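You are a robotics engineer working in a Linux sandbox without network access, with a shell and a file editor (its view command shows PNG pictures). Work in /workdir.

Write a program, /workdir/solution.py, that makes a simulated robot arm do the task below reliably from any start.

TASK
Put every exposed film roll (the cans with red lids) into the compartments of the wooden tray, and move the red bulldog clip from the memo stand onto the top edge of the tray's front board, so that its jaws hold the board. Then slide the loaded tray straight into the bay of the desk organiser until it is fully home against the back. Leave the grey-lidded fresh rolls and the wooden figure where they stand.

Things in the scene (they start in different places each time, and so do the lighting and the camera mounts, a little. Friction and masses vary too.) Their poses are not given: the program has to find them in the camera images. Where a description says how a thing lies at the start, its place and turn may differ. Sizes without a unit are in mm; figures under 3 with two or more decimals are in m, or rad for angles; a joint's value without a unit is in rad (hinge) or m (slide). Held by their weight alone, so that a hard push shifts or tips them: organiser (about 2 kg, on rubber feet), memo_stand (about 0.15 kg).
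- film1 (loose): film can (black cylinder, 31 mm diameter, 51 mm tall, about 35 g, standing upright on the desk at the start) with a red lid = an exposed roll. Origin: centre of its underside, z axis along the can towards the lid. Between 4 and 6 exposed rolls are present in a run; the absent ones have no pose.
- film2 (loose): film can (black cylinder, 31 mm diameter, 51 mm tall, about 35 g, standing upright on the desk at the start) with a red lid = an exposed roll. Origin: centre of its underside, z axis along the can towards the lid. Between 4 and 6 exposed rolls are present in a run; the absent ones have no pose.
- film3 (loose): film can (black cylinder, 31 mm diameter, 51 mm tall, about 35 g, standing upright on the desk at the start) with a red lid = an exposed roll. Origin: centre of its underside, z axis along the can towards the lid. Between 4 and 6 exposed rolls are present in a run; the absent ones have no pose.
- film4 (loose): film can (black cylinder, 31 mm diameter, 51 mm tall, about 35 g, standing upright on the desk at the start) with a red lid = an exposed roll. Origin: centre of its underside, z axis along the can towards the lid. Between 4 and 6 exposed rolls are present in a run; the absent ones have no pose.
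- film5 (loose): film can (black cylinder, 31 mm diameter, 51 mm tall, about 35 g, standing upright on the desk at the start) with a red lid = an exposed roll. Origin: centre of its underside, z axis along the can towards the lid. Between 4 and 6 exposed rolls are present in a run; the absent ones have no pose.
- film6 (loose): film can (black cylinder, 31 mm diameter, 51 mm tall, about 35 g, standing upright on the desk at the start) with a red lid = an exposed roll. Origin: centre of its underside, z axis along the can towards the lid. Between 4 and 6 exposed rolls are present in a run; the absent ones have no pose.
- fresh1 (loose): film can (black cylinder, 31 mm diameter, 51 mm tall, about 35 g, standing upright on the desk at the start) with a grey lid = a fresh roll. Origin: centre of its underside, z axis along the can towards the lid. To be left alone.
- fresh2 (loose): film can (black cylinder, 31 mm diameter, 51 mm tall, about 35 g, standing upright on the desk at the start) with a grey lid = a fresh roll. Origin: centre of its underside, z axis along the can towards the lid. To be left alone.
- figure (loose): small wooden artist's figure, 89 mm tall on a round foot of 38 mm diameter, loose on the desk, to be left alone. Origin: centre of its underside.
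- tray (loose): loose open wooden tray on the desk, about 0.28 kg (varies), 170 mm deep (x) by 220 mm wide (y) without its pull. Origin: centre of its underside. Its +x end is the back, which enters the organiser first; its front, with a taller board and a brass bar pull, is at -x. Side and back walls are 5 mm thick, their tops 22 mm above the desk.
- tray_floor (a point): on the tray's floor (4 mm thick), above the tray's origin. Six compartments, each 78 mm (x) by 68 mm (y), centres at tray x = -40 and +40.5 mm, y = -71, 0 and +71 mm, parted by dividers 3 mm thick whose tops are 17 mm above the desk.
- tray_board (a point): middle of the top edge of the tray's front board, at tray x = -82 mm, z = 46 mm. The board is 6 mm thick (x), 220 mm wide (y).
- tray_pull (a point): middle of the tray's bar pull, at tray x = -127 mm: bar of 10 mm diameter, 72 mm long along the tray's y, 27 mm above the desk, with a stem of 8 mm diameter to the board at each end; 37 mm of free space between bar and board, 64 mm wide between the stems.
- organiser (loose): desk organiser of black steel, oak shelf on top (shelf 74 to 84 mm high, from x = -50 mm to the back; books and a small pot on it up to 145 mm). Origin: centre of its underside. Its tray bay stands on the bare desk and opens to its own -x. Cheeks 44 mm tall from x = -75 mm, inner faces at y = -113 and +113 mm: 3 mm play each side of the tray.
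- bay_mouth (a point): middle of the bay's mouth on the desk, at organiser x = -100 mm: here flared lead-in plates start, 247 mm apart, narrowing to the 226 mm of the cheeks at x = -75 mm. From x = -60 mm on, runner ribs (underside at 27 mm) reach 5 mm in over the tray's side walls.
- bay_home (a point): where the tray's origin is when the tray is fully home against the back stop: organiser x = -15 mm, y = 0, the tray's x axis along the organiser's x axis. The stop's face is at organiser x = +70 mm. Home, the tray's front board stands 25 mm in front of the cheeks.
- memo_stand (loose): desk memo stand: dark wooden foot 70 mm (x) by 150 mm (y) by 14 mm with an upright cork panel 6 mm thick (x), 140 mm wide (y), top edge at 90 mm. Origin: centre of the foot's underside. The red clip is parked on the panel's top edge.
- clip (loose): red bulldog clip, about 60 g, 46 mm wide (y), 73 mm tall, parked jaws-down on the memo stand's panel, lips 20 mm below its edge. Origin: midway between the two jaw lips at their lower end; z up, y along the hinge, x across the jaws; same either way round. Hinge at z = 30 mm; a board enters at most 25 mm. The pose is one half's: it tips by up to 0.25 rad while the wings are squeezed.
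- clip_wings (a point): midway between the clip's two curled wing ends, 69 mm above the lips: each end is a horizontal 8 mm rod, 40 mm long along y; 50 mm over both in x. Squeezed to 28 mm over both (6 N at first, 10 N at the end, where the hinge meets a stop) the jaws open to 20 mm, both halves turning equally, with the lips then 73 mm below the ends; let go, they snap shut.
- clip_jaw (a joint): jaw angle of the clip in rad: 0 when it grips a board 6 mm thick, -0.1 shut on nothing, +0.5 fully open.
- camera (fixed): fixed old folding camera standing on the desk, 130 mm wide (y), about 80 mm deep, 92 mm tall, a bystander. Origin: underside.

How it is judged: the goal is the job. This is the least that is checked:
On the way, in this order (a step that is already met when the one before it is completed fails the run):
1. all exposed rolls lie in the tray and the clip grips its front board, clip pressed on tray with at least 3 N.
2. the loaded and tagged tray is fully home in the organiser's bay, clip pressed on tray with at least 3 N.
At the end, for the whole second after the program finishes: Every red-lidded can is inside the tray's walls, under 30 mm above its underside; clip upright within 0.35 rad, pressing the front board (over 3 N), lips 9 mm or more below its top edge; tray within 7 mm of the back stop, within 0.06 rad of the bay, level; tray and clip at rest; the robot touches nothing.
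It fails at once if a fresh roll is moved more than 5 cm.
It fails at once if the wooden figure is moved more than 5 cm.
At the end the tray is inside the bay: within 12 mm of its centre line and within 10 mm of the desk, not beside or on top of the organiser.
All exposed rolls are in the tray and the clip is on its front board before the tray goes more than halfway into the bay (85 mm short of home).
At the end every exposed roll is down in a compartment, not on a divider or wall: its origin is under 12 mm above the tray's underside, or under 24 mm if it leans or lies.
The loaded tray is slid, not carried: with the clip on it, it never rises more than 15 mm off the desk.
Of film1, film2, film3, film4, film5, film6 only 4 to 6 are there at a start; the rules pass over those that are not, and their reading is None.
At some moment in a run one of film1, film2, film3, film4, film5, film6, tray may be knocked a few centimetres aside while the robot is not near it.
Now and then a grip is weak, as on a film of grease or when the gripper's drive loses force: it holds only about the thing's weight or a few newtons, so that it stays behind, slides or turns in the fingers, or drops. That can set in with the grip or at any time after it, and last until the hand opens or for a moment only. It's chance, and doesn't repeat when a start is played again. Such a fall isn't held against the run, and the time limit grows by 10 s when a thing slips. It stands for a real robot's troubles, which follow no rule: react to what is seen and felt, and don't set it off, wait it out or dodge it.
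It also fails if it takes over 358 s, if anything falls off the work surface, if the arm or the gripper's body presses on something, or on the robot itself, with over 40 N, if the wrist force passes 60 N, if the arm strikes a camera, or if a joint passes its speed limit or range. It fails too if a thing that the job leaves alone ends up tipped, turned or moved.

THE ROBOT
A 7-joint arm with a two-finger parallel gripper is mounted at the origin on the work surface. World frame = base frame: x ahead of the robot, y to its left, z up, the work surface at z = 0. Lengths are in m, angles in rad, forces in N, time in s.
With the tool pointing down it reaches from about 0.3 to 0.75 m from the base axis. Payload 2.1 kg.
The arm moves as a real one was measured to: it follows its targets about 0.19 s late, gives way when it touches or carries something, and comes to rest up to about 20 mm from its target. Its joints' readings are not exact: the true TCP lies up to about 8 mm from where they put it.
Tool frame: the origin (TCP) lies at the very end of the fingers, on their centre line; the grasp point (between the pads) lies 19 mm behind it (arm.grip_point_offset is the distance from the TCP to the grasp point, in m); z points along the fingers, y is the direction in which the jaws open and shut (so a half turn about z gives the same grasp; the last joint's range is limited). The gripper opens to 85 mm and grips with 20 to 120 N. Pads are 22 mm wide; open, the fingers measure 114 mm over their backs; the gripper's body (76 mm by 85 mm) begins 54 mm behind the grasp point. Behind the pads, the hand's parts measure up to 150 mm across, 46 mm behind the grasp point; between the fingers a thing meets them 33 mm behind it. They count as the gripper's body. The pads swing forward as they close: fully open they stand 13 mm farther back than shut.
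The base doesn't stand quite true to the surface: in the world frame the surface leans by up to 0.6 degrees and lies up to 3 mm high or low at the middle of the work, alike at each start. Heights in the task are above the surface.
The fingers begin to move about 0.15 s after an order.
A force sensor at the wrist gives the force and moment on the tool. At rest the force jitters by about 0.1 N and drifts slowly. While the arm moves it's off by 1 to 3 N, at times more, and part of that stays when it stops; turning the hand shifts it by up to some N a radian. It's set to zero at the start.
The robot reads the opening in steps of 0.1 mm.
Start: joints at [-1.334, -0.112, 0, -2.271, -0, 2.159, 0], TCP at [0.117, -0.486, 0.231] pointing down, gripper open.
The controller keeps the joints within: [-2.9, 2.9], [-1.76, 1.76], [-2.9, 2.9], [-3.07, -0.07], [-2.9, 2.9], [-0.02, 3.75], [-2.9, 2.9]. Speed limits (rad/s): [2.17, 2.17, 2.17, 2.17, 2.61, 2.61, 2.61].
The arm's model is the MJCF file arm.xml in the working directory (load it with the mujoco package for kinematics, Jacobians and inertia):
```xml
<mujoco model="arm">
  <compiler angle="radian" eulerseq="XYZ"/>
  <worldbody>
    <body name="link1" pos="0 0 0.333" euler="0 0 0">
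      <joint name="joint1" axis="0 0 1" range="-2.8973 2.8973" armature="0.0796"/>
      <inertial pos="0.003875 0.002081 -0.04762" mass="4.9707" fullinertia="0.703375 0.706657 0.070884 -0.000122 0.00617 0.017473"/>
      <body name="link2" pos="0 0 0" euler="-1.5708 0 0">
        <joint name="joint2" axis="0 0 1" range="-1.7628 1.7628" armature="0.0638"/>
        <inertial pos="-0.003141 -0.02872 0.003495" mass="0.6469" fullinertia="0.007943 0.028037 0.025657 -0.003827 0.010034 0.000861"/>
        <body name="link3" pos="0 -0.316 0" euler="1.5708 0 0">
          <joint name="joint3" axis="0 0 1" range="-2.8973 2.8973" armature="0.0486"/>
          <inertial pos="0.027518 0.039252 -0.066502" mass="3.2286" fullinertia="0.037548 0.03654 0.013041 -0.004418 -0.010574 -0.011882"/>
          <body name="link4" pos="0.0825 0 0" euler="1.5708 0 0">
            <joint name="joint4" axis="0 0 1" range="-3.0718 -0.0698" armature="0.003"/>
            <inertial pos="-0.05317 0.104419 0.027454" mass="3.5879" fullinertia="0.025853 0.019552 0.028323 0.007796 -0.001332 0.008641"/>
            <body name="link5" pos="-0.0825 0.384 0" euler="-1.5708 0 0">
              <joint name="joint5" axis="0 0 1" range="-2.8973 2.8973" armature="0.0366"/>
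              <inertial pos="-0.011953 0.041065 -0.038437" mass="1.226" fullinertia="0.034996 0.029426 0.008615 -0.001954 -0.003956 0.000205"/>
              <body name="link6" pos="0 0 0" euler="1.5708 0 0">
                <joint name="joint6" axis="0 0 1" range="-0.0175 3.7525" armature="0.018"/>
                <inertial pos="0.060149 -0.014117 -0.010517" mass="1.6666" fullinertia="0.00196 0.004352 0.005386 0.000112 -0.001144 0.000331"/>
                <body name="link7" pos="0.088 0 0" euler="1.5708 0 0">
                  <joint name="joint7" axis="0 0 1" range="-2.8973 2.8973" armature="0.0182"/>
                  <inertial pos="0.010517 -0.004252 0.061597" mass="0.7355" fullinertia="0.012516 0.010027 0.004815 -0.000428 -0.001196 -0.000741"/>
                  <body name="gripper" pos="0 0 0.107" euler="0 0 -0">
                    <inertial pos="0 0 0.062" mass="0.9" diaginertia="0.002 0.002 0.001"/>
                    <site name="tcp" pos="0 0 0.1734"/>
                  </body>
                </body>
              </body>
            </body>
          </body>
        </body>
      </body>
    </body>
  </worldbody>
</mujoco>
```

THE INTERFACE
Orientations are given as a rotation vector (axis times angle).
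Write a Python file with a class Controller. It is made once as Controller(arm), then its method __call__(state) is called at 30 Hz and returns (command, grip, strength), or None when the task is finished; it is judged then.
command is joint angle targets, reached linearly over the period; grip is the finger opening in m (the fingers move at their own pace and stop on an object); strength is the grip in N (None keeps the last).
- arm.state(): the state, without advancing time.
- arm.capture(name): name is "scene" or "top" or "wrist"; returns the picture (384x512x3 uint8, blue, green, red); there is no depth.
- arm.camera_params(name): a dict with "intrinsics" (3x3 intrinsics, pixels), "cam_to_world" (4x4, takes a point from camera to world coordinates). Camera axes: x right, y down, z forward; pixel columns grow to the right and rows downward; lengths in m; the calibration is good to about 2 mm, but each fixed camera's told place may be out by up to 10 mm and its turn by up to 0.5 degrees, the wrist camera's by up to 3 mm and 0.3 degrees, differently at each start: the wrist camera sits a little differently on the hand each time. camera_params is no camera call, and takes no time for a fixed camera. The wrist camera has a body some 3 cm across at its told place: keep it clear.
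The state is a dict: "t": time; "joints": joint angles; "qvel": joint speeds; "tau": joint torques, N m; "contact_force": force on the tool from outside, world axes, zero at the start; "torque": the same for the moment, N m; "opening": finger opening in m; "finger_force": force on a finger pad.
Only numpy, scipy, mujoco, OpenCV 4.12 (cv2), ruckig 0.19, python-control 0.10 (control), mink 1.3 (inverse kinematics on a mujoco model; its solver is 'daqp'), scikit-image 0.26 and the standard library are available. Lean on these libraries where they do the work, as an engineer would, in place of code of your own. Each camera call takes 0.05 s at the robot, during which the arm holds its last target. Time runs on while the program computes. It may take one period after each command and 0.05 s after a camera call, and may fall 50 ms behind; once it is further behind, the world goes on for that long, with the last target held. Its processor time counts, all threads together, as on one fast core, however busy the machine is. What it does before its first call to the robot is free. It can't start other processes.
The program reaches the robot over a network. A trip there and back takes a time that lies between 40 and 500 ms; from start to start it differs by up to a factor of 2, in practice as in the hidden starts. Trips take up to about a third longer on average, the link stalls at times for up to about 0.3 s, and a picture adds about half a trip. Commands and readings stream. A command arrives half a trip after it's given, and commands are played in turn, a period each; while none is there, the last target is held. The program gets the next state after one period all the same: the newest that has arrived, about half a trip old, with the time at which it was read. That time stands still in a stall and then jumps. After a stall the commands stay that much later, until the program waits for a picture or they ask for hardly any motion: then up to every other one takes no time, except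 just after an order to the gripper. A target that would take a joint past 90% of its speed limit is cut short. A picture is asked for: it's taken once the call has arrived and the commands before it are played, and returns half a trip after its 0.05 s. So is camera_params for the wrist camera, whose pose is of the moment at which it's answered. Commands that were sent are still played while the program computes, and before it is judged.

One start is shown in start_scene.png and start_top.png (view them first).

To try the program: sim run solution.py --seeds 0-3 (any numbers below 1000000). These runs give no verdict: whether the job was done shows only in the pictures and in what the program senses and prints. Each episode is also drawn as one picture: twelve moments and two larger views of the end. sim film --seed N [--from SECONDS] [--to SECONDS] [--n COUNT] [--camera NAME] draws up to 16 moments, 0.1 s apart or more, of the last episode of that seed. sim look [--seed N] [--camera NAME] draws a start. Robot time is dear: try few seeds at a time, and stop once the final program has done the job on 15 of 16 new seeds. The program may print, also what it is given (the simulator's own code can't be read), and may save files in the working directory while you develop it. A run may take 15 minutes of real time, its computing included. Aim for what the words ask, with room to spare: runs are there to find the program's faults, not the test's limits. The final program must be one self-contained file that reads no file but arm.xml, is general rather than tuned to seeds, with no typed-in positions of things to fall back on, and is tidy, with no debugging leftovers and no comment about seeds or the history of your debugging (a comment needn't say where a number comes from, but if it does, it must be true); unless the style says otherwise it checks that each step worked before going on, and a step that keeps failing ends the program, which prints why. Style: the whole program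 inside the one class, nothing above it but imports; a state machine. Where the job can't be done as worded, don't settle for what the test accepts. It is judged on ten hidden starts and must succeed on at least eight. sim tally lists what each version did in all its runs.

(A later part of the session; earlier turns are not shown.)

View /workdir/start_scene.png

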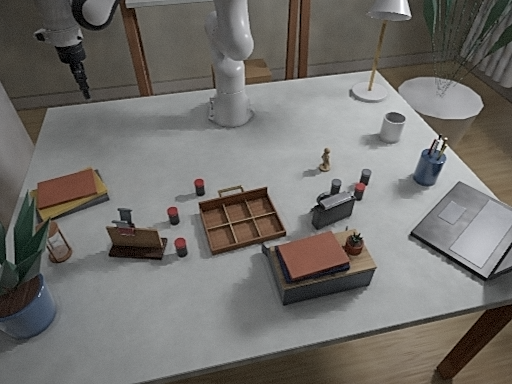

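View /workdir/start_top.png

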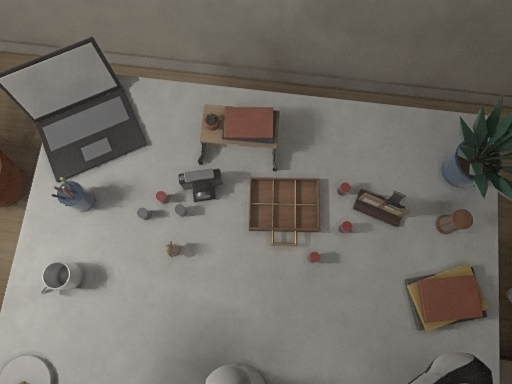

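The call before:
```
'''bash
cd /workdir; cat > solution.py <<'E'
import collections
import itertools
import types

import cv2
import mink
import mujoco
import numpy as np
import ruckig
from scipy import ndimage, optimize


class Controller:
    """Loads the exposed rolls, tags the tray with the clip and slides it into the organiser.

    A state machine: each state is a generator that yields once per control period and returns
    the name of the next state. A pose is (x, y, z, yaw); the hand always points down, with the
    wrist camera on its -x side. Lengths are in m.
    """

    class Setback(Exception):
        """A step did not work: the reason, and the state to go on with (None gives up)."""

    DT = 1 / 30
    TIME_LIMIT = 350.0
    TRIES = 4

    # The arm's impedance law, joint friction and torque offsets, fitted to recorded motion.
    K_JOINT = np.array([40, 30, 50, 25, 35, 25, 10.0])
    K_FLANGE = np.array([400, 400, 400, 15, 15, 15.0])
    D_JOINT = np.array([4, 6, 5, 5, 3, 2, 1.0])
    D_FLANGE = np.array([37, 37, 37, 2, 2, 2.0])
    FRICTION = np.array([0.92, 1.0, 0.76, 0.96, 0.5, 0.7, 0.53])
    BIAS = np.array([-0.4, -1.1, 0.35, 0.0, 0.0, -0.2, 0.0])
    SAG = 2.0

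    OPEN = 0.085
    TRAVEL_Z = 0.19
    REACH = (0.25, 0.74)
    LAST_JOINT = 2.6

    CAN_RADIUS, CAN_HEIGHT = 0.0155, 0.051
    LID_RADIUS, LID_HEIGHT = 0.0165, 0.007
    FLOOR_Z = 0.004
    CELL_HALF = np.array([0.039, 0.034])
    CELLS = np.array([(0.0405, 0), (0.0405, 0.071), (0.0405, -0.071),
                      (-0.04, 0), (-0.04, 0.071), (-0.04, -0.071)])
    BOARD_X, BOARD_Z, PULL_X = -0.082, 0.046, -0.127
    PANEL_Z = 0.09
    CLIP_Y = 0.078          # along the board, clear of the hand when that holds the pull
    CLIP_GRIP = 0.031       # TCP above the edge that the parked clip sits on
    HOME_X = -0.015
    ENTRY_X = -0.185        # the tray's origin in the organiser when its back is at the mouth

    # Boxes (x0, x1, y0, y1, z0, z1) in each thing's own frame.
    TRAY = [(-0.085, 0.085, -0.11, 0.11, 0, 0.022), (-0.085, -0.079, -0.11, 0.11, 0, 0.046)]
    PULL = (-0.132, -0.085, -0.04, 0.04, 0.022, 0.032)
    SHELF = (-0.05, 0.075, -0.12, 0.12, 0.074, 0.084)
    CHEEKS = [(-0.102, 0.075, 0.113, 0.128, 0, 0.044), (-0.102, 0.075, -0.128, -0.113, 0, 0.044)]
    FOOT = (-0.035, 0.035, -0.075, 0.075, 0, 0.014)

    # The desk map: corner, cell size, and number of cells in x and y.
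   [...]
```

        self.halt()
        yield from self.set_grip(0.03)
        self.trimming = True
        yield from self.move(self.ref + (0, 0, 0.045, 0), 0.06)
        yield from self.rise()

    def recheck(self):
        inside = self.relative(self.organiser, self.tray)[0] > self.ENTRY_X + 0.04
        return "check_home" if inside else "check_lane"

    # ------------------------------------------------------------------ planning

    def over_tray(self, pose):
        return bool(np.all(np.abs(self.relative(self.tray, pose)[:2]) < (0.087, 0.112)))

    def cell_of(self, roll):
        """The compartment that the roll is wholly inside, or None."""
        x, y, _, yaw = self.relative(self.tray, roll.pose)
        axis = np.abs([np.cos(yaw), np.sin(yaw)])
        extent = self.CAN_RADIUS if roll.upright else axis * self.CAN_HEIGHT / 2 + axis[::-1] * 0.01
        inside = np.all(np.abs(self.CELLS - (x, y)) + extent < self.CELL_HALF + 0.005, axis=1)
        return int(np.argmax(inside)) if inside.any() else None

    def roomier_side(self):
        """The end of the front board where the rolls leave the clip most room."""
        spots = {side: self.compose(self.tray, (self.BOARD_X, side * self.CLIP_Y, 0, 0)) for side in (-1, 1)}
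        return max(spots, key=lambda side: self.distance(spots[side], [roll.pose for roll in self.loaded]))

    def stamp(self, grid, pose, box, margin=0.0, value=1):
        x0, x1, y0, y1 = np.add(box[:4], (-margin, margin, -margin, margin))
        corners = self.to_world(pose, [(x0, y0, 0), (x1, y0, 0), (x1, y1, 0), (x0, y1, 0)])
        cv2.fillConvexPoly(grid, np.int32(np.round(self.to_map(corners))), value)

    def stamp_can(self, grid, centre, radius, value=1):
        cv2.circle(grid, np.int32(np.round(self.to_map(centre))).tolist(), round(radius / self.MAP_STEP), value, -1)

    def to_map(self, points):
        return ((np.asarray(points)[..., :2] - self.MAP_ORIGIN) / self.MAP_STEP)[..., ::-1]

    def standing_things(self, rolls):
        """Map of what has never been seen to be bare desk, less the tray, organiser and cans."""
        grid = np.uint8(~self.free)
        for box in (self.TRAY[0], self.PULL):
            self.stamp(grid, self.tray, box, 0.012, 0)
        self.stamp(grid, self.organiser, (-0.102, 0.075, -0.128, 0.128), 0.008, 0)
        for roll in rolls:
            self.stamp_can(grid, roll.pose, 0.026 if roll.upright else 0.036, 0)
        for centre in self.fresh:
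            self.stamp_can(grid, centre, 0.024, 0)
        grid = cv2.morphologyEx(grid, cv2.MORPH_OPEN, cv2.getStructuringElement(cv2.MORPH_ELLIPSE, (7, 7)))
        self.stamp(grid, self.stand, self.FOOT)
        return grid

    def clearance(self, grid):
        """A function giving the signed distance from points to the things on a map."""
        field = (cv2.distanceTransform(1 - grid, cv2.DIST_L2, 5)
                 - cv2.distanceTransform(grid, cv2.DIST_L2, 5)) * self.MAP_STEP
        return lambda points: self.sample(field, self.to_map(points))

    def roomiest_yaw(self, roll, opening):
        """The hand's yaw that keeps fingers, knuckles and wrist camera farthest from other things."""
        others = roll.neighbours + [r for r in self.loaded if self.distance(r.pose, [roll.pose]) > 0.025]
        tall = self.standing_things(others + [roll])
        self.stamp(tall, self.organiser, self.SHELF)
        low = tall.copy()
        for centre in self.fresh + [other.pose for other in others]:
            self.stamp_can(low, centre, self.LID_RADIUS + 0.002)
        for box in self.CHEEKS:
            self.stamp(low, self.organiser, box)
        for box in self.TRAY[1:] if self.over_tray(roll.pose) else self.TRAY + [self.PULL]:
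            self.stamp(low, self.tray, box)
        if self.tagged:
            self.stamp(tall, self.compose(self.tray, (self.BOARD_X, self.clip_side * self.CLIP_Y, 0, 0)),
                       (-0.025, 0.025, -0.023, 0.023))
        from_low, from_tall = self.clearance(low), self.clearance(tall)
        fingers = [(x, side * (opening / 2 + y), 0) for x in (-0.012, 0, 0.012) for y in (0, 0.015) for side in (-1, 1)]
        knuckles = [(x, side * y, 0) for x in (-0.019, 0, 0.019) for y in (0.04, 0.055, 0.068) for side in (-1, 1)]
        bearing = np.arctan2(roll.pose[1], roll.pose[0])
        yaws = bearing + np.arange(-self.LAST_JOINT, self.LAST_JOINT, 0.05)
        if not roll.upright:
            yaws = [yaw for yaw in roll.pose[3] + np.pi * np.arange(-2, 3) if abs(yaw - bearing) < self.LAST_JOINT]

        def merit(yaw):
            pose = [*roll.pose[:3], yaw]
            room = np.array([from_low(self.to_world(pose, fingers)).min(),
                             from_tall(self.to_world(pose, knuckles)).min(),
                             from_tall(self.to_world(pose, [(-0.076, 0, 0)])).min() + 0.025])
            return -np.sum(np.maximum(0.025 - room, 0) ** 2) - 1e-5 * abs(yaw - bearing / 2)

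        return max(yaws, key=merit)

    def plan_slide(self):
        """Tray poses that lead to the bay's centre line with the most room: back off, then across."""
        things = self.standing_things(self.loaded)
        for centre in self.fresh:
            self.stamp_can(things, centre, self.LID_RADIUS)
        from_things = self.clearance(things)
        lane = self.lattice(np.arange(self.ENTRY_X - 0.085, -0.11, 0.01), np.arange(-0.11, 0.111, 0.01), 0)
        if from_things(self.to_world(self.organiser, lane[np.abs(lane[:, 1]) < 0.095])).min() < -0.012:
            raise self.Setback("something stands in the lane in front of the bay, so the tray cannot slide in", None)
        for box in self.CHEEKS + [self.SHELF]:
            self.stamp(things, self.organiser, box)
        from_things = self.clearance(things)
        outline = np.vstack([self.ring(self.TRAY[0], 0, 0, 0.012),
                             self.ring((self.PULL_X - 0.055, -0.085, -0.04, 0.04), 0, 0, 0.02)])
        start = self.relative(self.organiser, self.tray) * (1, 1, 0, 1)
        entry = np.array([self.ENTRY_X - 0.012, 0, 0, 0])
        best = (np.inf, None)
        for back, across, turned, stand_off in itertools.product(
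                (0, 0.015, 0.03, 0.05, 0.08, 0.12, 0.2), (0, 0.5, 1), (0, 0.5, 1), (0.005, 0.025, 0.05, 0.09)):
            corners = [start, start * (1, 1 - across, 0, 1 - turned) - (back, 0, 0, 0),
                       entry - (stand_off, 0, 0, 0), entry]
            poses = [self.compose(self.organiser, corner) for corner in corners]
            if min(np.linalg.norm(self.pull_grasp(pose)[:2]) for pose in poses[1:]) < 0.27:
                continue
            steps = np.vstack([np.linspace(a, b, 9)[1:] for a, b in zip(poses, poses[1:])])
            points = np.array([self.to_world(step, outline) for step in steps])
            room = from_things(points).min(axis=1)
            travel = np.linalg.norm(np.diff(points, axis=0), axis=2).max(axis=1).sum()
            squeeze = np.maximum(0.015 - room, 0) ** 2
            cost = squeeze.max() + squeeze.mean() + 1e-4 * (travel + back)
            if cost < best[0]:
                best = (cost, poses[:3])
        if best[1] is None:
            raise self.Setback("the way to the bay leads out of the arm's reach", None)
        # The hand moves in straight lines, so a large turn is split to keep the tray on the plan.
        return [pose for a, b in zip(best[1], best[1][1:]) if not np.allclose(a, b)
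                for pose in np.linspace(a, b, 2 + int(abs(b[3] - a[3]) / 0.3))[1:]]

    # ------------------------------------------------------------------ vision

    def hold_still(self):
        self.frozen = True
        yield from self.wait(0.15)
        self.frozen = False

    def look_from(self, pose, held=None, speed=0.35):
        """Go to a viewpoint, take a wrist picture and add it to the desk map."""
        pose = np.array(pose, float)
        radius = np.linalg.norm(pose[:2])
        pose[:2] *= np.clip(radius, *self.REACH) / radius
        yield from self.move(pose, speed)
        yield from self.settle(0.006)
        view = yield from self.picture("wrist", held)
        self.map_desk(view)
        return view

    def picture(self, name, held=None):
        """A picture as feature images, with the hand and what it holds (half sizes, length) masked."""
        yield from self.hold_still()
        image = self.arm.capture(name)
        if name != "wrist":
            params = self.arm.camera_params(name)
            return self.make_view(image, np.array(params["intrinsics"]), np.array(params["cam_to_world"]))
        state = self.arm.state()
        tool = self.tool_frame(state["joints"])
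        lens_from_tool = self.lens @ np.linalg.inv(self.mount)[:3]
        tip = lens_from_tool @ (-0.014, 0, -0.013 * (state["opening"] / self.OPEN) ** 2, 1)
        valid = np.ones(image.shape[:2], np.uint8)
        valid[int(tip[1] / tip[2]):] = 0
        if held:
            x, y, z = held
            corners = np.array(list(itertools.product((-x, x), (-y, y), (-0.02, z), (1,)))) @ lens_from_tool.T
            cv2.fillConvexPoly(valid, cv2.convexHull(np.int32(corners[:, :2] / corners[:, 2:])), 0)
        return self.make_view(image, self.lens, tool @ self.mount, valid)

    def make_view(self, image, lens, frame, valid=None):
        """Colour features of a picture, with the desk's grey as white."""
        valid = np.ones(image.shape[:2], np.uint8) if valid is None else valid
        pixels = image[valid > 0][::11].astype(np.float32) + 1
        level = pixels.mean(axis=1)
        grey = pixels[np.ptp(pixels, axis=1) < 0.2 * level]
        white = np.median(grey[grey.mean(axis=1) >= np.percentile(grey.mean(axis=1), 35)], axis=0)
        b, g, r = cv2.split(cv2.GaussianBlur(image.astype(np.float32) / white, (0, 0), 0.6))
        warm = (r - b) / (r + b + 0.06)
        return types.SimpleNamespace(
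            matrix=lens @ np.linalg.inv(frame)[:3], eye=frame[:3, 3], valid=valid,
            value=0.114 * b + 0.587 * g + 0.299 * r, warm=warm, chroma=r - b,
            wood=np.clip((warm - 0.06) / 0.04, -1, 1), red=np.maximum(r - g - 1.5 * np.abs(g - b), 0))

    @staticmethod
    def project(view, points):
        pixels = np.asarray(points) @ view.matrix[:, :3].T + view.matrix[:, 3]
        return pixels[..., :2] / pixels[..., 2:]

    @staticmethod
    def back_project(view, pixel, z):
        ray = np.linalg.solve(view.matrix[:, :3], [*pixel, 1])
        return view.eye + ray * (z - view.eye[2]) / ray[2]

    @staticmethod
    def sample(image, pixels):
        return ndimage.map_coordinates(image, [pixels[..., 1], pixels[..., 0]], output=np.float32, order=1)

    def in_sight(self, view, pose, margin):
        around = self.project(view, pose[:3]) + margin * np.array([(-1, 0), (1, 0), (0, -1), (0, 1)])
        return self.sample(view.valid, around).min() > 0.5

    @staticmethod
    def rectify(view, image, z, origin, step, shape):
        """The image as it lies on the level plane at height z; rows run along x, columns along y."""
        plane = np.array([(0, step, origin[0]), (step, 0, origin[1]), (0, 0, z), (0, 0, 1)])
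        return cv2.warpPerspective(image, view.matrix @ plane, (int(shape[1]), int(shape[0])),
                                   flags=cv2.INTER_LINEAR | cv2.WARP_INVERSE_MAP)

    def silhouette(self, view, pose, boxes):
        mask = np.zeros_like(view.valid)
        for box in boxes:
            corners = self.project(view, self.to_world(pose, list(itertools.product(box[:2], box[2:4], box[4:]))))
            cv2.fillConvexPoly(mask, cv2.convexHull(np.int32(np.round(corners * 16))), 1, shift=4)
        return mask

    def probes(self, thing):
        """Groups of points of a thing, as (points, weight): wood-coloured if positive, not if negative."""
        span = np.linspace
        if thing == "organiser":
            return [(self.lattice(span(-0.043, 0.068, 5), span(-0.113, 0.113, 9), 0.084), 1.0),
                    (self.ring(self.SHELF, 0.012, 0.084, 0.02), -1.0),
                    (self.lattice(span(-0.11, -0.07, 3), span(-0.09, 0.09, 5), 0.084), -0.3)]
        if thing == "stand":
            return [(self.lattice((-0.028, -0.015, 0.015, 0.028), span(-0.068, 0.068, 8), 0.014), 1.0),
                    (self.lattice((0,), span(-0.064, 0.064, 8), 0.08), 0.2),
                    (self.ring(self.FOOT, 0.011, 0.007, 0.015), -1.0),
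                    (self.ring(self.FOOT, 0.03, 0.007, 0.025), -0.5)]
        groups = [(self.ring(self.TRAY[0], -0.007, 0.02, 0.015), 0.7),
                  (self.lattice(span(-0.06, 0.06, 5), span(-0.08, 0.08, 5), 0.01), 0.3),
                  (self.ring(self.TRAY[0], 0.012, 0.02, 0.015), -1.0),
                  (self.lattice((self.PULL_X,), span(-0.035, 0.035, 6), 0.027), 0.25)]
        if thing == "tray front":
            return [(points[points[:, 0] < -0.045], weight) for points, weight in groups]
        return groups

    def locate(self, view, thing, near, reach, turns, step):
        """Search round a pose for the one where the probes fit best; returns it and the fit, up to 1."""
        half, pad = np.int32(np.round(np.divide(reach, step))), round(0.17 / step)
        size, origin = 2 * half + 1, near[:2] - (half + pad) * step
        wood = view.wood * view.valid
        layers = [(points, weight / len(points),
                   self.rectify(view, wood, near[2] + points[0, 2], origin, step, size + 2 * pad))
                  for points, weight in self.probes(thing)]
        best = (-np.inf, None)
        for yaw in near[3] + turns:
            score = np.zeros(size, np.float32)
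            for points, weight, layer in layers:
                cells = np.int32(np.round(self.to_world((0, 0, 0, yaw), points)[:, :2] / step)) + pad
                score += weight * sum(layer[i:i + size[0], j:j + size[1]] for i, j in cells)
            cell = np.unravel_index(np.argmax(score), score.shape)
            if score[cell] > best[0]:
                best = (score[cell], np.r_[near[:2] + (cell - half) * step, near[2], yaw])
        return best[1], best[0] / sum(abs(weight) * len(points) for points, weight, _ in layers)

    def measure(self, view, thing, near):
        """A thing's pose in a wrist picture: a coarse search, then a fit of its outline to the edges."""
        reach, turn = {"tray": (0.07, 0.45), "tray front": (0.035, 0.12)}.get(thing, (0.035, 0.2))
        pose, score = self.locate(view, thing, near, (reach, reach), np.arange(-turn, turn + 0.01, 0.04), 0.003)
        boxes = {"organiser": [self.SHELF], "stand": [self.FOOT]}.get(thing, self.TRAY)
        edges = [(a, b) for box in boxes for z in box[4:] for a, b in (
            *(((x, box[2], z), (x, box[3], z)) for x in box[:2]),
            *(((box[0], y, z), (box[1], y, z)) for y in box[2:4]))]
        points, tangents = map(np.array, zip(*(
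            (point, np.subtract(b, a)) for a, b in edges
            for point in np.linspace(a, b, 3 + int(np.linalg.norm(np.subtract(b, a)) / 0.005))[1:-1]
            if thing != "tray front" or point[0] < -0.045)))
        feature = -np.log(view.value + 0.05) if thing == "stand" else view.chroma
        for width in (12, 6, 4, 2):
            pixels = self.project(view, self.to_world(pose, points))
            along = self.project(view, self.to_world(pose, points + 0.01 * tangents)) - pixels
            normals = along[:, ::-1] * (1, -1) / np.linalg.norm(along, axis=1, keepdims=True)
            mask = self.silhouette(view, pose, boxes)
            inward = self.sample(mask, pixels + 1.8 * normals) - self.sample(mask, pixels - 1.8 * normals)
            normals *= np.sign(inward)[:, None]
            offsets = np.arange(-width - 1, width + 1.1, 0.25)
            lines = pixels[:, None] + offsets[:, None] * normals[:, None]
            # Colour finds the right edge; brightness, which is sharper, places it.
            profile = self.sample(view.value if width == 2 else feature, lines)
            rise = profile[:, 8:] - profile[:, :-8]
            rise = np.abs(rise) if width == 2 else rise
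            used = (np.abs(inward) > 0.9) & (self.sample(view.valid, lines).min(axis=1) > 0.99) & (rise.max(axis=1) > 0.03)
            if score < 0.25 or used.sum() < 25:
                raise self.Setback(f"the {thing} is not to be seen where it was", self.name)
            found = (pixels + offsets[4 + rise.argmax(axis=1), None] * normals)[used]

            def misfit(candidate):
                gaps = (self.project(view, self.to_world(candidate, points[used])) - found) * normals[used]
                return np.r_[gaps.sum(axis=1), (candidate - pose) * (30, 30, 0, 5), (candidate[2] - near[2]) / 0.004]

            pose = optimize.least_squares(misfit, pose, loss="soft_l1", f_scale=0.5, x_scale=(1, 1, 1, 10)).x
        return pose

    def clip_on(self, view, edge, extent):
        """Where the clip sits upright on a board's top edge, as a pose on that edge, or None."""
        length = np.linspace(-0.015, 0.015, 7)
        sides = [(x, y, z, 0.0009, 0) for x, z in ((-0.025, 0.049), (0.025, 0.049), (-0.017, 0.049), (0.017, 0.049),
                                                   (-0.004, 0.01), (0.004, 0.01)) for y in length]
        ends = [(x + dx, y, 0.049, 0, 0.0009) for x in (-0.021, 0.021) for y in (-0.0205, 0.0205)
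                for dx in (-0.0015, -0.0005, 0.0005, 0.0015)]
        lines = np.array(sides + ends)
        points, across = lines[:, :3], np.c_[lines[:, 3:], np.zeros(len(lines))]
        hinge = self.lattice((0,), np.linspace(-0.019, 0.019, 9), 0.013)
        shifts = np.array(list(itertools.product(
            np.arange(-0.005, 0.0051, 0.0005), np.arange(*extent, 0.0015), (-0.005, -0.0025, 0, 0.0025, 0.005))))

        def seen(image, local):
            return self.sample(image, self.project(view, self.to_world(edge, shifts[:, None] + local)))

        tone = np.log(view.value + 0.1)
        sharp = np.minimum(np.abs(seen(tone, points + across) - seen(tone, points - across)), 0.3).mean(axis=1) / 0.3
        steel = np.clip((0.5 - seen(view.value, hinge)) / 0.15, 0, 1).mean(axis=1)
        red = seen(view.red, self.lattice((-0.008, 0.008), np.linspace(-0.03, 0.03, 13), -0.005)).max(axis=1)
        best = np.argmax(sharp + 0.5 * steel)
        self.dbg = (shifts[best], sharp[best], steel[best], red[best])
        if sharp[best] < 0.5 or steel[best] < 0.5:
            return None
        return self.compose(edge, (*shifts[best, :2], 0, 0))

    def red_spots(self, view):
        """Places of small red things in the top picture, other than the clip and beyond the tray."""
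        spots = cv2.morphologyEx(view.red, cv2.MORPH_TOPHAT, np.ones((19, 19), np.uint8))
        peaks = (spots > 0.16) & (spots == cv2.dilate(spots, np.ones((11, 11), np.uint8)))
        places = []
        for row, column in zip(*np.nonzero(peaks)):
            place = self.back_project(view, (column, row), self.CAN_HEIGHT)[:2]
            on_stand = self.relative(self.stand, [*self.back_project(view, (column, row), 0.085), 0])
            if (0.2 < np.linalg.norm(place) < 0.8 and place[0] > 0 and self.distance(place, places) > 0.025
                    and np.any(np.abs(on_stand[:2]) > (0.022, 0.08))):
                places.append(place)
        return places

    def rolls_in(self, view):
        """The exposed rolls in a wrist picture, standing or lying."""
        labels, count = ndimage.label((view.red > 0.14) & (view.valid > 0))
        rolls = []
        for label in range(1, count + 1):
            blob = labels == label
            if blob.sum() < 50:
                continue
            blob &= view.red > 0.5 * np.percentile(view.red[blob], 80)
            pixels = np.float32(np.argwhere(blob)[:, ::-1])
            centre = self.back_project(view, pixels.mean(axis=0), self.CAN_HEIGHT)
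            radius = np.linalg.norm(self.project(view, centre + (self.LID_RADIUS, 0, 0)) - pixels.mean(axis=0))
            parts = [pixels]
            if len(pixels) > 1.7 * np.pi * radius ** 2:
                group = cv2.kmeans(pixels, 2, None, (cv2.TERM_CRITERIA_MAX_ITER, 10, 0), 2, cv2.KMEANS_PP_CENTERS)[1]
                parts = [pixels[group[:, 0] == k] for k in (0, 1)]
            for part in parts:
                whole = self.sample(view.valid, part[:, None] + 2 * np.array([(-1, 0), (1, 0), (0, -1), (0, 1)]))
                roll = self.fit_roll(view, part) if whole.min() > 0.5 else None
                if roll is not None:
                    rolls.append(roll)
        return rolls

    def fit_roll(self, view, pixels):
        """The pose of a can that explains a red patch and the black beside it best, or None.

        The pose is the point under the can's middle; a lying can's lid points along its yaw.
        """
        middle = pixels.mean(axis=0)
        corner = np.int32(middle) - 90
        patch = np.zeros((180, 180), bool)
        patch[tuple(np.clip(np.int32(pixels) - corner, 0, 179).T[::-1])] = True
        value, warm = (cv2.getRectSubPix(image, (180, 180), (corner + 89.5).tolist()) for image in (view.value, view.warm))
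        black = np.clip((0.62 - value) / 0.15, 0, 1) * (warm < 0.1)
        angles = np.linspace(0, 2 * np.pi, 20, endpoint=False)
        below = self.back_project(view, middle, self.CAN_HEIGHT)
        floor = self.desk_z + (self.FLOOR_Z if self.over_tray([*below, 0]) else 0)

        def draw(pose, upright, radius, heights):
            rims = np.array([(radius * np.cos(a), radius * np.sin(a), h) for h in heights for a in angles])
            local = rims if upright else rims[:, ::-1] + (-self.CAN_HEIGHT / 2, 0, self.CAN_RADIUS)
            outline = np.int32(np.round((self.project(view, self.to_world(pose, local)) - corner) * 16))
            return cv2.fillConvexPoly(np.zeros((180, 180), np.uint8), cv2.convexHull(outline), 1, shift=4) > 0

        def fit(upright, yaw):
            height, forward = (self.CAN_HEIGHT - 0.003, 0) if upright else (self.CAN_RADIUS + 0.003, 0.022)
            pose = self.compose([*self.back_project(view, middle, floor + height)[:2], floor, yaw], (-forward, 0, 0, 0))
            rim = self.CAN_HEIGHT - self.LID_HEIGHT
            lid = draw(pose, upright, self.LID_RADIUS, (rim, self.CAN_HEIGHT))
            body = draw(pose, upright, self.CAN_RADIUS, (0, rim))
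            if not upright and self.relative(pose, [*view.eye, 0])[0] < forward:
                lid &= ~body
            body &= ~lid
            overlap = (lid & patch).sum() / (lid | patch).sum()
            dark = black[body].mean() if body.sum() > 0.3 * lid.sum() else overlap
            return types.SimpleNamespace(pose=pose, upright=upright, overlap=overlap, dark=dark, merit=overlap + dark)

        standing = fit(True, 0.0)
        if standing.overlap > 0.78:
            return standing
        lying = max((fit(False, yaw) for yaw in np.arange(-np.pi, np.pi, 0.26)), key=lambda roll: roll.merit)
        lying = max((fit(False, lying.pose[3] + turn) for turn in np.arange(-0.2, 0.21, 0.05)), key=lambda roll: roll.merit)
        best = max((standing, lying), key=lambda roll: roll.merit)
        if self.near_clip(view, middle) or best.overlap < (0.6 if best.upright else 0.35) or best.dark < 0.6:
            return None
        return best

    def near_clip(self, view, pixel):
        """Whether a pixel shows the place of the clip's jaws."""
        if self.tagged:
            edge, half = self.compose(self.tray, (self.BOARD_X, self.clip_side * self.CLIP_Y, self.BOARD_Z, 0)), 0.035
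        else:
            edge, half = self.compose(self.stand, (0, 0, self.PANEL_Z, 0)), 0.08
        x, y = self.relative(edge, [*self.back_project(view, pixel, edge[2] - 0.005), 0])[:2]
        return abs(x) < 0.018 and abs(y) < half

    def map_desk(self, view):
        """Mark the bare desk in a wrist picture as free, and note the grey lids."""
        tone = np.log(cv2.GaussianBlur(view.value, (0, 0), 0.8) + 0.1)
        slope = np.hypot(cv2.Sobel(tone, cv2.CV_32F, 1, 0), cv2.Sobel(tone, cv2.CV_32F, 0, 1)) / 8
        plain = np.uint8((np.abs(view.warm) < 0.06) & (view.value > 0.42) & (slope < 0.05) & (view.valid > 0))
        on_desk = self.rectify(view, plain, self.desk_z, self.MAP_ORIGIN, self.MAP_STEP, self.MAP_SHAPE)
        # Small plain patches, such as a metal top, belong to things.
        labels, _ = ndimage.label(cv2.erode(on_desk, np.ones((3, 3), np.uint8)))
        large = np.bincount(labels.ravel()) * self.MAP_STEP ** 2 > 0.005
        large[0] = False
        self.free |= cv2.dilate(np.uint8(large[labels]), np.ones((3, 3), np.uint8)) > 0

        step, shape, origin = 0.0015, (360, 360), view.eye[:2] - 0.27
        tone, warm, valid = (self.rectify(view, image, self.desk_z + self.CAN_HEIGHT, origin, step, shape)
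                             for image in (tone, view.warm, view.valid))
        rim = []
        for angle in np.linspace(0, 2 * np.pi, 16, endpoint=False):
            inner, outer = (cv2.warpAffine(tone, np.float32([(1, 0, r * np.cos(angle)), (0, 1, r * np.sin(angle))]), shape)
                            for r in ((self.LID_RADIUS - 0.002) / step, (self.LID_RADIUS + 0.002) / step))
            rim.append(np.minimum(np.abs(outer - inner), 0.15) / 0.15)
        mean, square = cv2.blur(tone, (13, 13)), cv2.blur(tone ** 2, (13, 13))
        even = (square - mean ** 2 < 0.04 ** 2) & (mean > np.log(0.5)) & (cv2.blur(np.abs(warm), (9, 9)) < 0.06)
        score = np.mean(rim, axis=0) * even * cv2.erode(valid, np.ones((27, 27), np.uint8))
        for cell in np.argwhere((score > 0.7) & (score == cv2.dilate(score, np.ones((21, 21), np.uint8)))):
            centre = origin + cell * step
            if self.distance(centre, self.fresh) > 0.008:
                self.fresh.append(centre)

    # ------------------------------------------------------------------ geometry

    @staticmethod
    def to_world(pose, points):
        c, s = np.cos(pose[3]), np.sin(pose[3])
        return np.asarray(points) @ np.array([(c, s, 0), (-s, c, 0), (0, 0, 1)]) + pose[:3]

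    def compose(self, pose, local):
        return np.r_[self.to_world(pose, local[:3]), pose[3] + local[3]]

    def relative(self, frame, pose):
        return np.r_[self.to_world((0, 0, 0, -frame[3]), np.subtract(pose[:3], frame[:3])), pose[3] - frame[3]]

    @staticmethod
    def distance(place, others):
        """Distance in plan to the nearest of the others."""
        return min((np.hypot(place[0] - other[0], place[1] - other[1]) for other in others), default=np.inf)

    @staticmethod
    def lattice(xs, ys, z):
        return np.array([(x, y, z) for x in xs for y in ys])

    def ring(self, box, margin, z, spacing):
        x0, x1, y0, y1 = np.add(box[:4], (-margin, margin, -margin, margin))
        xs, ys = (np.linspace(a, b, 2 + int((b - a) / spacing)) for a, b in ((x0, x1), (y0, y1)))
        return np.vstack([self.lattice(xs, (y0, y1), z), self.lattice((x0, x1), ys[1:-1], z)])

    # ------------------------------------------------------------------ motion

    def tool_frame(self, joints):
        self.data.qpos[:] = joints
        mujoco.mj_kinematics(self.model, self.data)
        frame = np.eye(4)
        frame[:3, :3], frame[:3, 3] = self.data.site("tcp").xmat.reshape(3, 3), self.data.site("tcp").xpos
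        return frame

    def hand_pose(self):
        q = self.state["joints"]
        frame, rough = self.tool_frame(q), q[0] + q[2] - q[6]
        yaw = np.arctan2(frame[1, 0], frame[0, 0])
        return np.r_[frame[:3, 3], rough + (yaw - rough + np.pi) % (2 * np.pi) - np.pi]

    def solve_ik(self):
        turn = mink.SO3.from_z_radians(self.ref[3]) @ mink.SO3.from_x_radians(np.pi)
        self.tool_task.set_target(mink.SE3.from_rotation_and_translation(turn, self.ref[:3]))
        self.config.update(self.q_ref)
        for _ in range(2):
            tasks = [self.tool_task, self.elbow_task]
            self.config.integrate_inplace(mink.solve_ik(self.config, tasks, 1.0, "daqp", 1e-6), 1.0)
        return self.config.q.copy()

    def servo(self):
        """Joint targets that make the soft arm follow the reference in spite of friction and sag."""
        if self.frozen:
            return self.command
        q = self.solve_ik()
        speed, self.q_ref = (q - self.q_ref) / self.DT, q
        self.trail.append(q)
        self.tool_frame(q)
        mujoco.mj_comPos(self.model, self.data)
        jacobian = np.zeros((6, 7))
        mujoco.mj_jacBody(self.model, self.data, jacobian[:3], jacobian[3:], self.model.body("gripper").id)
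        stiffness = np.diag(self.K_JOINT) + jacobian.T * self.K_FLANGE @ jacobian
        damping = np.diag(self.D_JOINT) + jacobian.T * self.D_FLANGE @ jacobian
        # Readings come late, so the error is taken from the nearest recent reference.
        errors = np.array(self.trail)[:-4] - self.state["joints"]
        error = errors[np.argmin(np.einsum("ij,jk,ik->i", errors, stiffness, errors))]
        # Friction is cancelled along a joint's motion, or towards its reference while that rests.
        wanted = np.clip((0.6 * speed + error / (1 + (speed / 0.01) ** 2)) / 0.0015, -1, 1)
        self.nudge += 0.5 * (wanted - self.nudge)
        if self.trimming and np.abs(q - self.trail[0]).max() < 0.04:
            self.trim += 0.8 * self.DT * np.clip(stiffness @ error, -0.4, 0.4)
            self.trim = np.clip(self.trim, -self.FRICTION, self.FRICTION)
        torque = (self.BIAS + self.SAG * jacobian[2] + self.trim
                  + 0.9 * self.FRICTION * self.nudge + 0.7 * damping @ speed)
        self.command = q + np.linalg.solve(stiffness, torque)
        return self.command

    def wait(self, seconds):
        for _ in range(round(seconds / self.DT)):
            yield

    def halt(self):
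        """Put the reference where the hand is."""
        self.ref = self.hand_pose()
        self.q_ref = self.solve_ik()
        self.trail.extend([self.q_ref] * self.trail.maxlen)

    def move(self, goal, speed=0.35, turn=1.2, until=None):
        """Move the reference in a straight line; returns True if `until` cut that short."""
        plan = ruckig.InputParameter(4)
        plan.current_position, plan.target_position = list(self.ref), list(goal)
        plan.max_velocity = [speed] * 3 + [turn]
        plan.max_acceleration, plan.max_jerk = [0.6] * 3 + [2.5], [3.0] * 3 + [12.0]
        plan.synchronization = ruckig.Synchronization.Phase
        path = ruckig.Trajectory(4)
        ruckig.Ruckig(4).calculate(plan, path)
        for t in np.arange(0, path.duration, self.DT) + self.DT:
            if until and until():
                self.halt()
                return True
            self.ref = np.array(path.at_time(min(t, path.duration))[0])
            yield
        return False

    def rise(self, until=None):
        self.trimming = True
        yield from self.move([*self.ref[:2], max(self.ref[2], self.TRAVEL_Z), self.ref[3]], 0.25, until=until)

    def settle(self, tolerance):
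        """Wait until the hand rests on its reference, or as near as it gets."""
        for tick in range(round(2.0 / self.DT)):
            near = np.linalg.norm((self.hand_pose() - self.ref) * (1, 1, 0.5, 0.1)) < tolerance
            if tick > 6 and near and np.abs(self.state["qvel"]).max() < 0.015:
                return
            yield

    def force(self, samples):
        return np.mean(list(self.forces)[-samples:], axis=0)

    def feel(self, goal, speed, limit, turn=0.5, along=True, tare=None, linger=0.5):
        """A guarded move; returns True if the force against it (or any way) rose past the limit."""
        self.trimming = False
        tare = self.force(8) if tare is None else tare
        heading = (goal - self.ref)[:3] / max(np.linalg.norm((goal - self.ref)[:3]), 1e-9)

        def touching():
            force = self.force(4) - tare
            return np.linalg.norm(force) > (2.5 * limit if along else limit) or along and -force @ heading > limit

        if (yield from self.move(goal, speed, turn, touching)):
            return True
        for _ in range(round(linger / self.DT)):
            if touching():
                self.halt()
                return True
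            yield
        return False

    def set_grip(self, opening, strength=None, pace=None):
        """Order the fingers, gradually if a pace is given, and wait until they have stopped."""
        self.strength = strength or self.strength
        if pace:
            start = self.state["opening"]
            for self.grip in np.linspace(start, opening, 2 + int(abs(opening - start) / pace / self.DT)):
                yield
        self.grip = opening
        since, last = self.state["t"] + 0.4, self.state["opening"]
        deadline = since + 2.5
        while self.state["t"] < min(since + 0.2, deadline):
            if abs(self.state["opening"] - last) > 0.0003:
                since, last = self.state["t"], self.state["opening"]
            yield
E
cat > dev/off.py <<'E'
import sys;sys.path.insert(0,'.')
import pickle,numpy as np,cv2,time
from solution import Controller
np.set_printoptions(precision=4,suppress=True,linewidth=170)
class A:
    def state(s): return dict(t=0,joints=np.array([-1.334,-0.112,0,-2.271,0,2.159,0]),opening=.085)
def mk(): return Controller(A())
E
cat > dev/t1.py <<'E'
from off import *
log,pics=pickle.load(open('dev/d/probe2.pkl','rb'))
cp=pics[0]['cp'];ims=[]
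for s in range(1,54):
    c=mk();im=cv2.imread(f'dev/top/{s}.png');view=c.make_view(im,cp['intrinsics'],cp['cam_to_world']);t=time.time();sc=[]
    for thing in ("organiser","tray","stand"):
        pose,score=c.locate(view,thing,np.array([.55,0,0,0]),(.35,.55),np.arange(-.9,.91,.06),.005);setattr(c,thing,pose);sc.append(score)
        boxes={'tray':c.TRAY,'organiser':[c.SHELF],'stand':[c.FOOT]}[thing];m=c.silhouette(view,pose,boxes)
        if thing!='stand': view.valid[m>0]=0
        cv2.drawContours(im,cv2.findContours(m,0,1)[0],-1,(0,255,0),1)
    L=c.red_spots(view);v=[]
    for l in L: p=np.int32(c.project(view,[*l,.051]).round());cv2.circle(im,p.tolist(),8,(255,255,0));v.append(view.red[p[1],p[0]])
    print(s,np.array(sc),len(L),np.sort(v).round(2),round(time.time()-t,2));ims.append(cv2.putText(im[80:320,60:450].copy(),str(s),(5,20),0,.6,(0,255,255),1))
ims+=ims[:2]
cv2.imwrite('/tmp/m.png',np.vstack([np.hstack(ims[i:i+5]) for i in range(0,30,5)]));cv2.imwrite('/tmp/m2.png',np.vstack([np.hstack(ims[i:i+5]) for i in range(30,55,5)]))
E
python dev/t1.py
```

View /tmp/m.png

```text
1 [0.9525 0.9484 0.8535] 5 [0.47 0.48 0.49 0.5  0.51] 0.21
2 [0.9075 0.95   0.8898] 5 [0.38 0.39 0.39 0.39 0.41] 0.19
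3 [0.894  0.9533 0.8881] 5 [0.41 0.42 0.43 0.45 0.47] 0.2
4 [0.9061 0.9322 0.8553] 6 [0.39 0.41 0.41 0.42 0.45 0.45] 0.2
5 [0.9002 0.9503 0.8967] 4 [0.4  0.45 0.46 0.49] 0.18
6 [0.9098 0.946  0.7902] 5 [0.39 0.39 0.41 0.42 0.46] 0.25
7 [0.9478 0.9466 0.7927] 5 [0.45 0.46 0.49 0.5  0.52] 0.22
8 [0.9646 0.9644 0.8719] 6 [0.4  0.42 0.42 0.45 0.46 0.47] 0.27
9 [0.9282 0.8771 0.9173] 4 [0.33 0.36 0.37 0.38] 0.19
10 [0.9424 0.9488 0.7427] 5 [0.37 0.37 0.38 0.38 0.39] 0.2
11 [0.928  0.9318 0.842 ] 6 [0.38 0.38 0.38 0.38 0.42 0.43] 0.19
12 [0.8746 0.919  0.8501] 5 [0.42 0.44 0.49 0.49 0.49] 0.2
13 [0.918  0.9169 0.69  ] 4 [0.38 0.4  0.42 0.44] 0.28
14 [0.9267 0.9183 0.7479] 5 [0.47 0.48 0.48 0.48 0.49] 0.26
15 [0.9364 0.9115 0.5878] 5 [0.34 0.35 0.38 0.38 0.39] 0.22
16 [0.9296 0.9206 0.8749] 5 [0.44 0.45 0.48 0.48 0.49] 0.2
17 [0.9542 0.9553 0.8518] 5 [0.38 0.39 0.4  0.42 0.43] 0.21
18 [0.8634 0.8664 0.8617] 6 [0.37 0.37 0.39 0.4  0.41 0.42] 0.22
19 [0.9365 0.9227 0.6583] 6 [0.29 0.33 0.33 0.34 0.38 0.38] 0.22
20 [0.9691 0.9563 0.7045] 4 [0.27 0.29 0.42 0.44] 0.27
21 [0.9334 0.9389 0.8471] 5 [0.17 0.33 0.34 0.4  0.41] 0.21
22 [0.8891 0.9558 0.8768] 6 [0.3  0.4  0.41 0.43 0.46 0.47] 0.2
23 [0.9265 0.9496 0.8177] 5 [0.32 0.38 0.42 0.43 0.44] 0.21
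24 [0.9311 0.9598 0.8763] 6 [0.37 0.38 0.4  0.41 0.42 0.42] 0.21
25 [0.8505 0.9098 0.8014] 4 [0.39 0.41 0.41 0.44] 0.21
26 [0.9015 0.9507 0.7525] 4 [0.4  0.4  0.42 0.44] 0.26
27 [0.9258 0.9278 0.8813] 4 [0.48 0.49 0.54 0.54] 0.27
28 [0.8963 0.9598 0.8512] 5 [0.45 0.52 0.52 0.52 0.53] 0.21
29 [0.9211 0.9518 0.8358] 6 [0.41 0.43 0.45 0.47 0.5  0.51] 0.28
30 [0.9193 0.9045 0.8918] 4 [0.39 0.41 0.42 0.42] 0.27
31 [0.9582 0.9258 0.8932] 5 [0.16 0.47 0.49 0.5  0.52] 0.27
32 [0.8989 0.9447 0.9319] 5 [0.4  0.43 0.43 0.44 0.44] 0.27
33 [0.9207 0.9446 0.8642] 5 [0.39 0.41 0.41 0.44 0.44] 0.26
34 [0.9242 0.9308 0.7997] 6 [0.37 0.37 0.38 0.4  0.44 0.44] 0.2
35 [0.9125 0.9086 0.8046] 6 [0.3  0.31 0.31 0.32 0.32 0.33] 0.19
36 [0.9581 0.9302 0.8268] 5 [0.37 0.37 0.37 0.39 0.42] 0.19
37 [0.9181 0.8986 0.8944] 7 [0.16 0.17 0.48 0.52 0.56 0.58 0.58] 0.18
38 [0.8694 0.9001 0.7687] 4 [0.33 0.34 0.35 0.37] 0.22
39 [0.9292 0.958  0.8844] 6 [0.37 0.42 0.43 0.44 0.46 0.48] 0.23
40 [0.9218 0.9387 0.8593] 5 [0.38 0.41 0.46 0.46 0.47] 0.21
41 [0.8293 0.9173 0.8138] 6 [0.38 0.44 0.46 0.46 0.47 0.49] 0.27
42 [0.8469 0.9155 0.7379] 5 [0.37 0.42 0.42 0.44 0.45] 0.27
43 [0.8508 0.9451 0.893 ] 5 [0.42 0.43 0.43 0.43 0.45] 0.27
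44 [0.945  0.9385 0.8829] 7 [0.16 0.36 0.42 0.42 0.43 0.44 0.44] 0.25
45 [0.8098 0.8856 0.8355] 6 [0.43 0.46 0.48 0.51 0.53 0.53] 0.25
46 [0.8811 0.954  0.8575] 5 [0.26 0.38 0.43 0.43 0.44] 0.27
47 [0.8967 0.9247 0.821 ] 5 [0.38 0.4  0.4  0.43 0.45] 0.25
48 [0.8955 0.9262 0.8688] 6 [0.42 0.44 0.44 0.44 0.46 0.49] 0.25
49 [0.8902 0.934  0.676 ] 6 [0.36 0.37 0.39 0.4  0.4  0.4 ] 0.24
50 [0.9172 0.9658 0.8536] 5 [0.39 0.39 0.42 0.43 0.44] 0.23
51 [0.8624 0.9506 0.8265] 5 [0.43 0.46 0.47 0.53 0.55] 0.23
52 [0.9054 0.9647 0.8329] 5 [0.4  0.42 0.43 0.46 0.46] 0.23
53 [0.8846 0.9068 0.8615] 4 [0.44 0.45 0.47 0.49] 0.21
```

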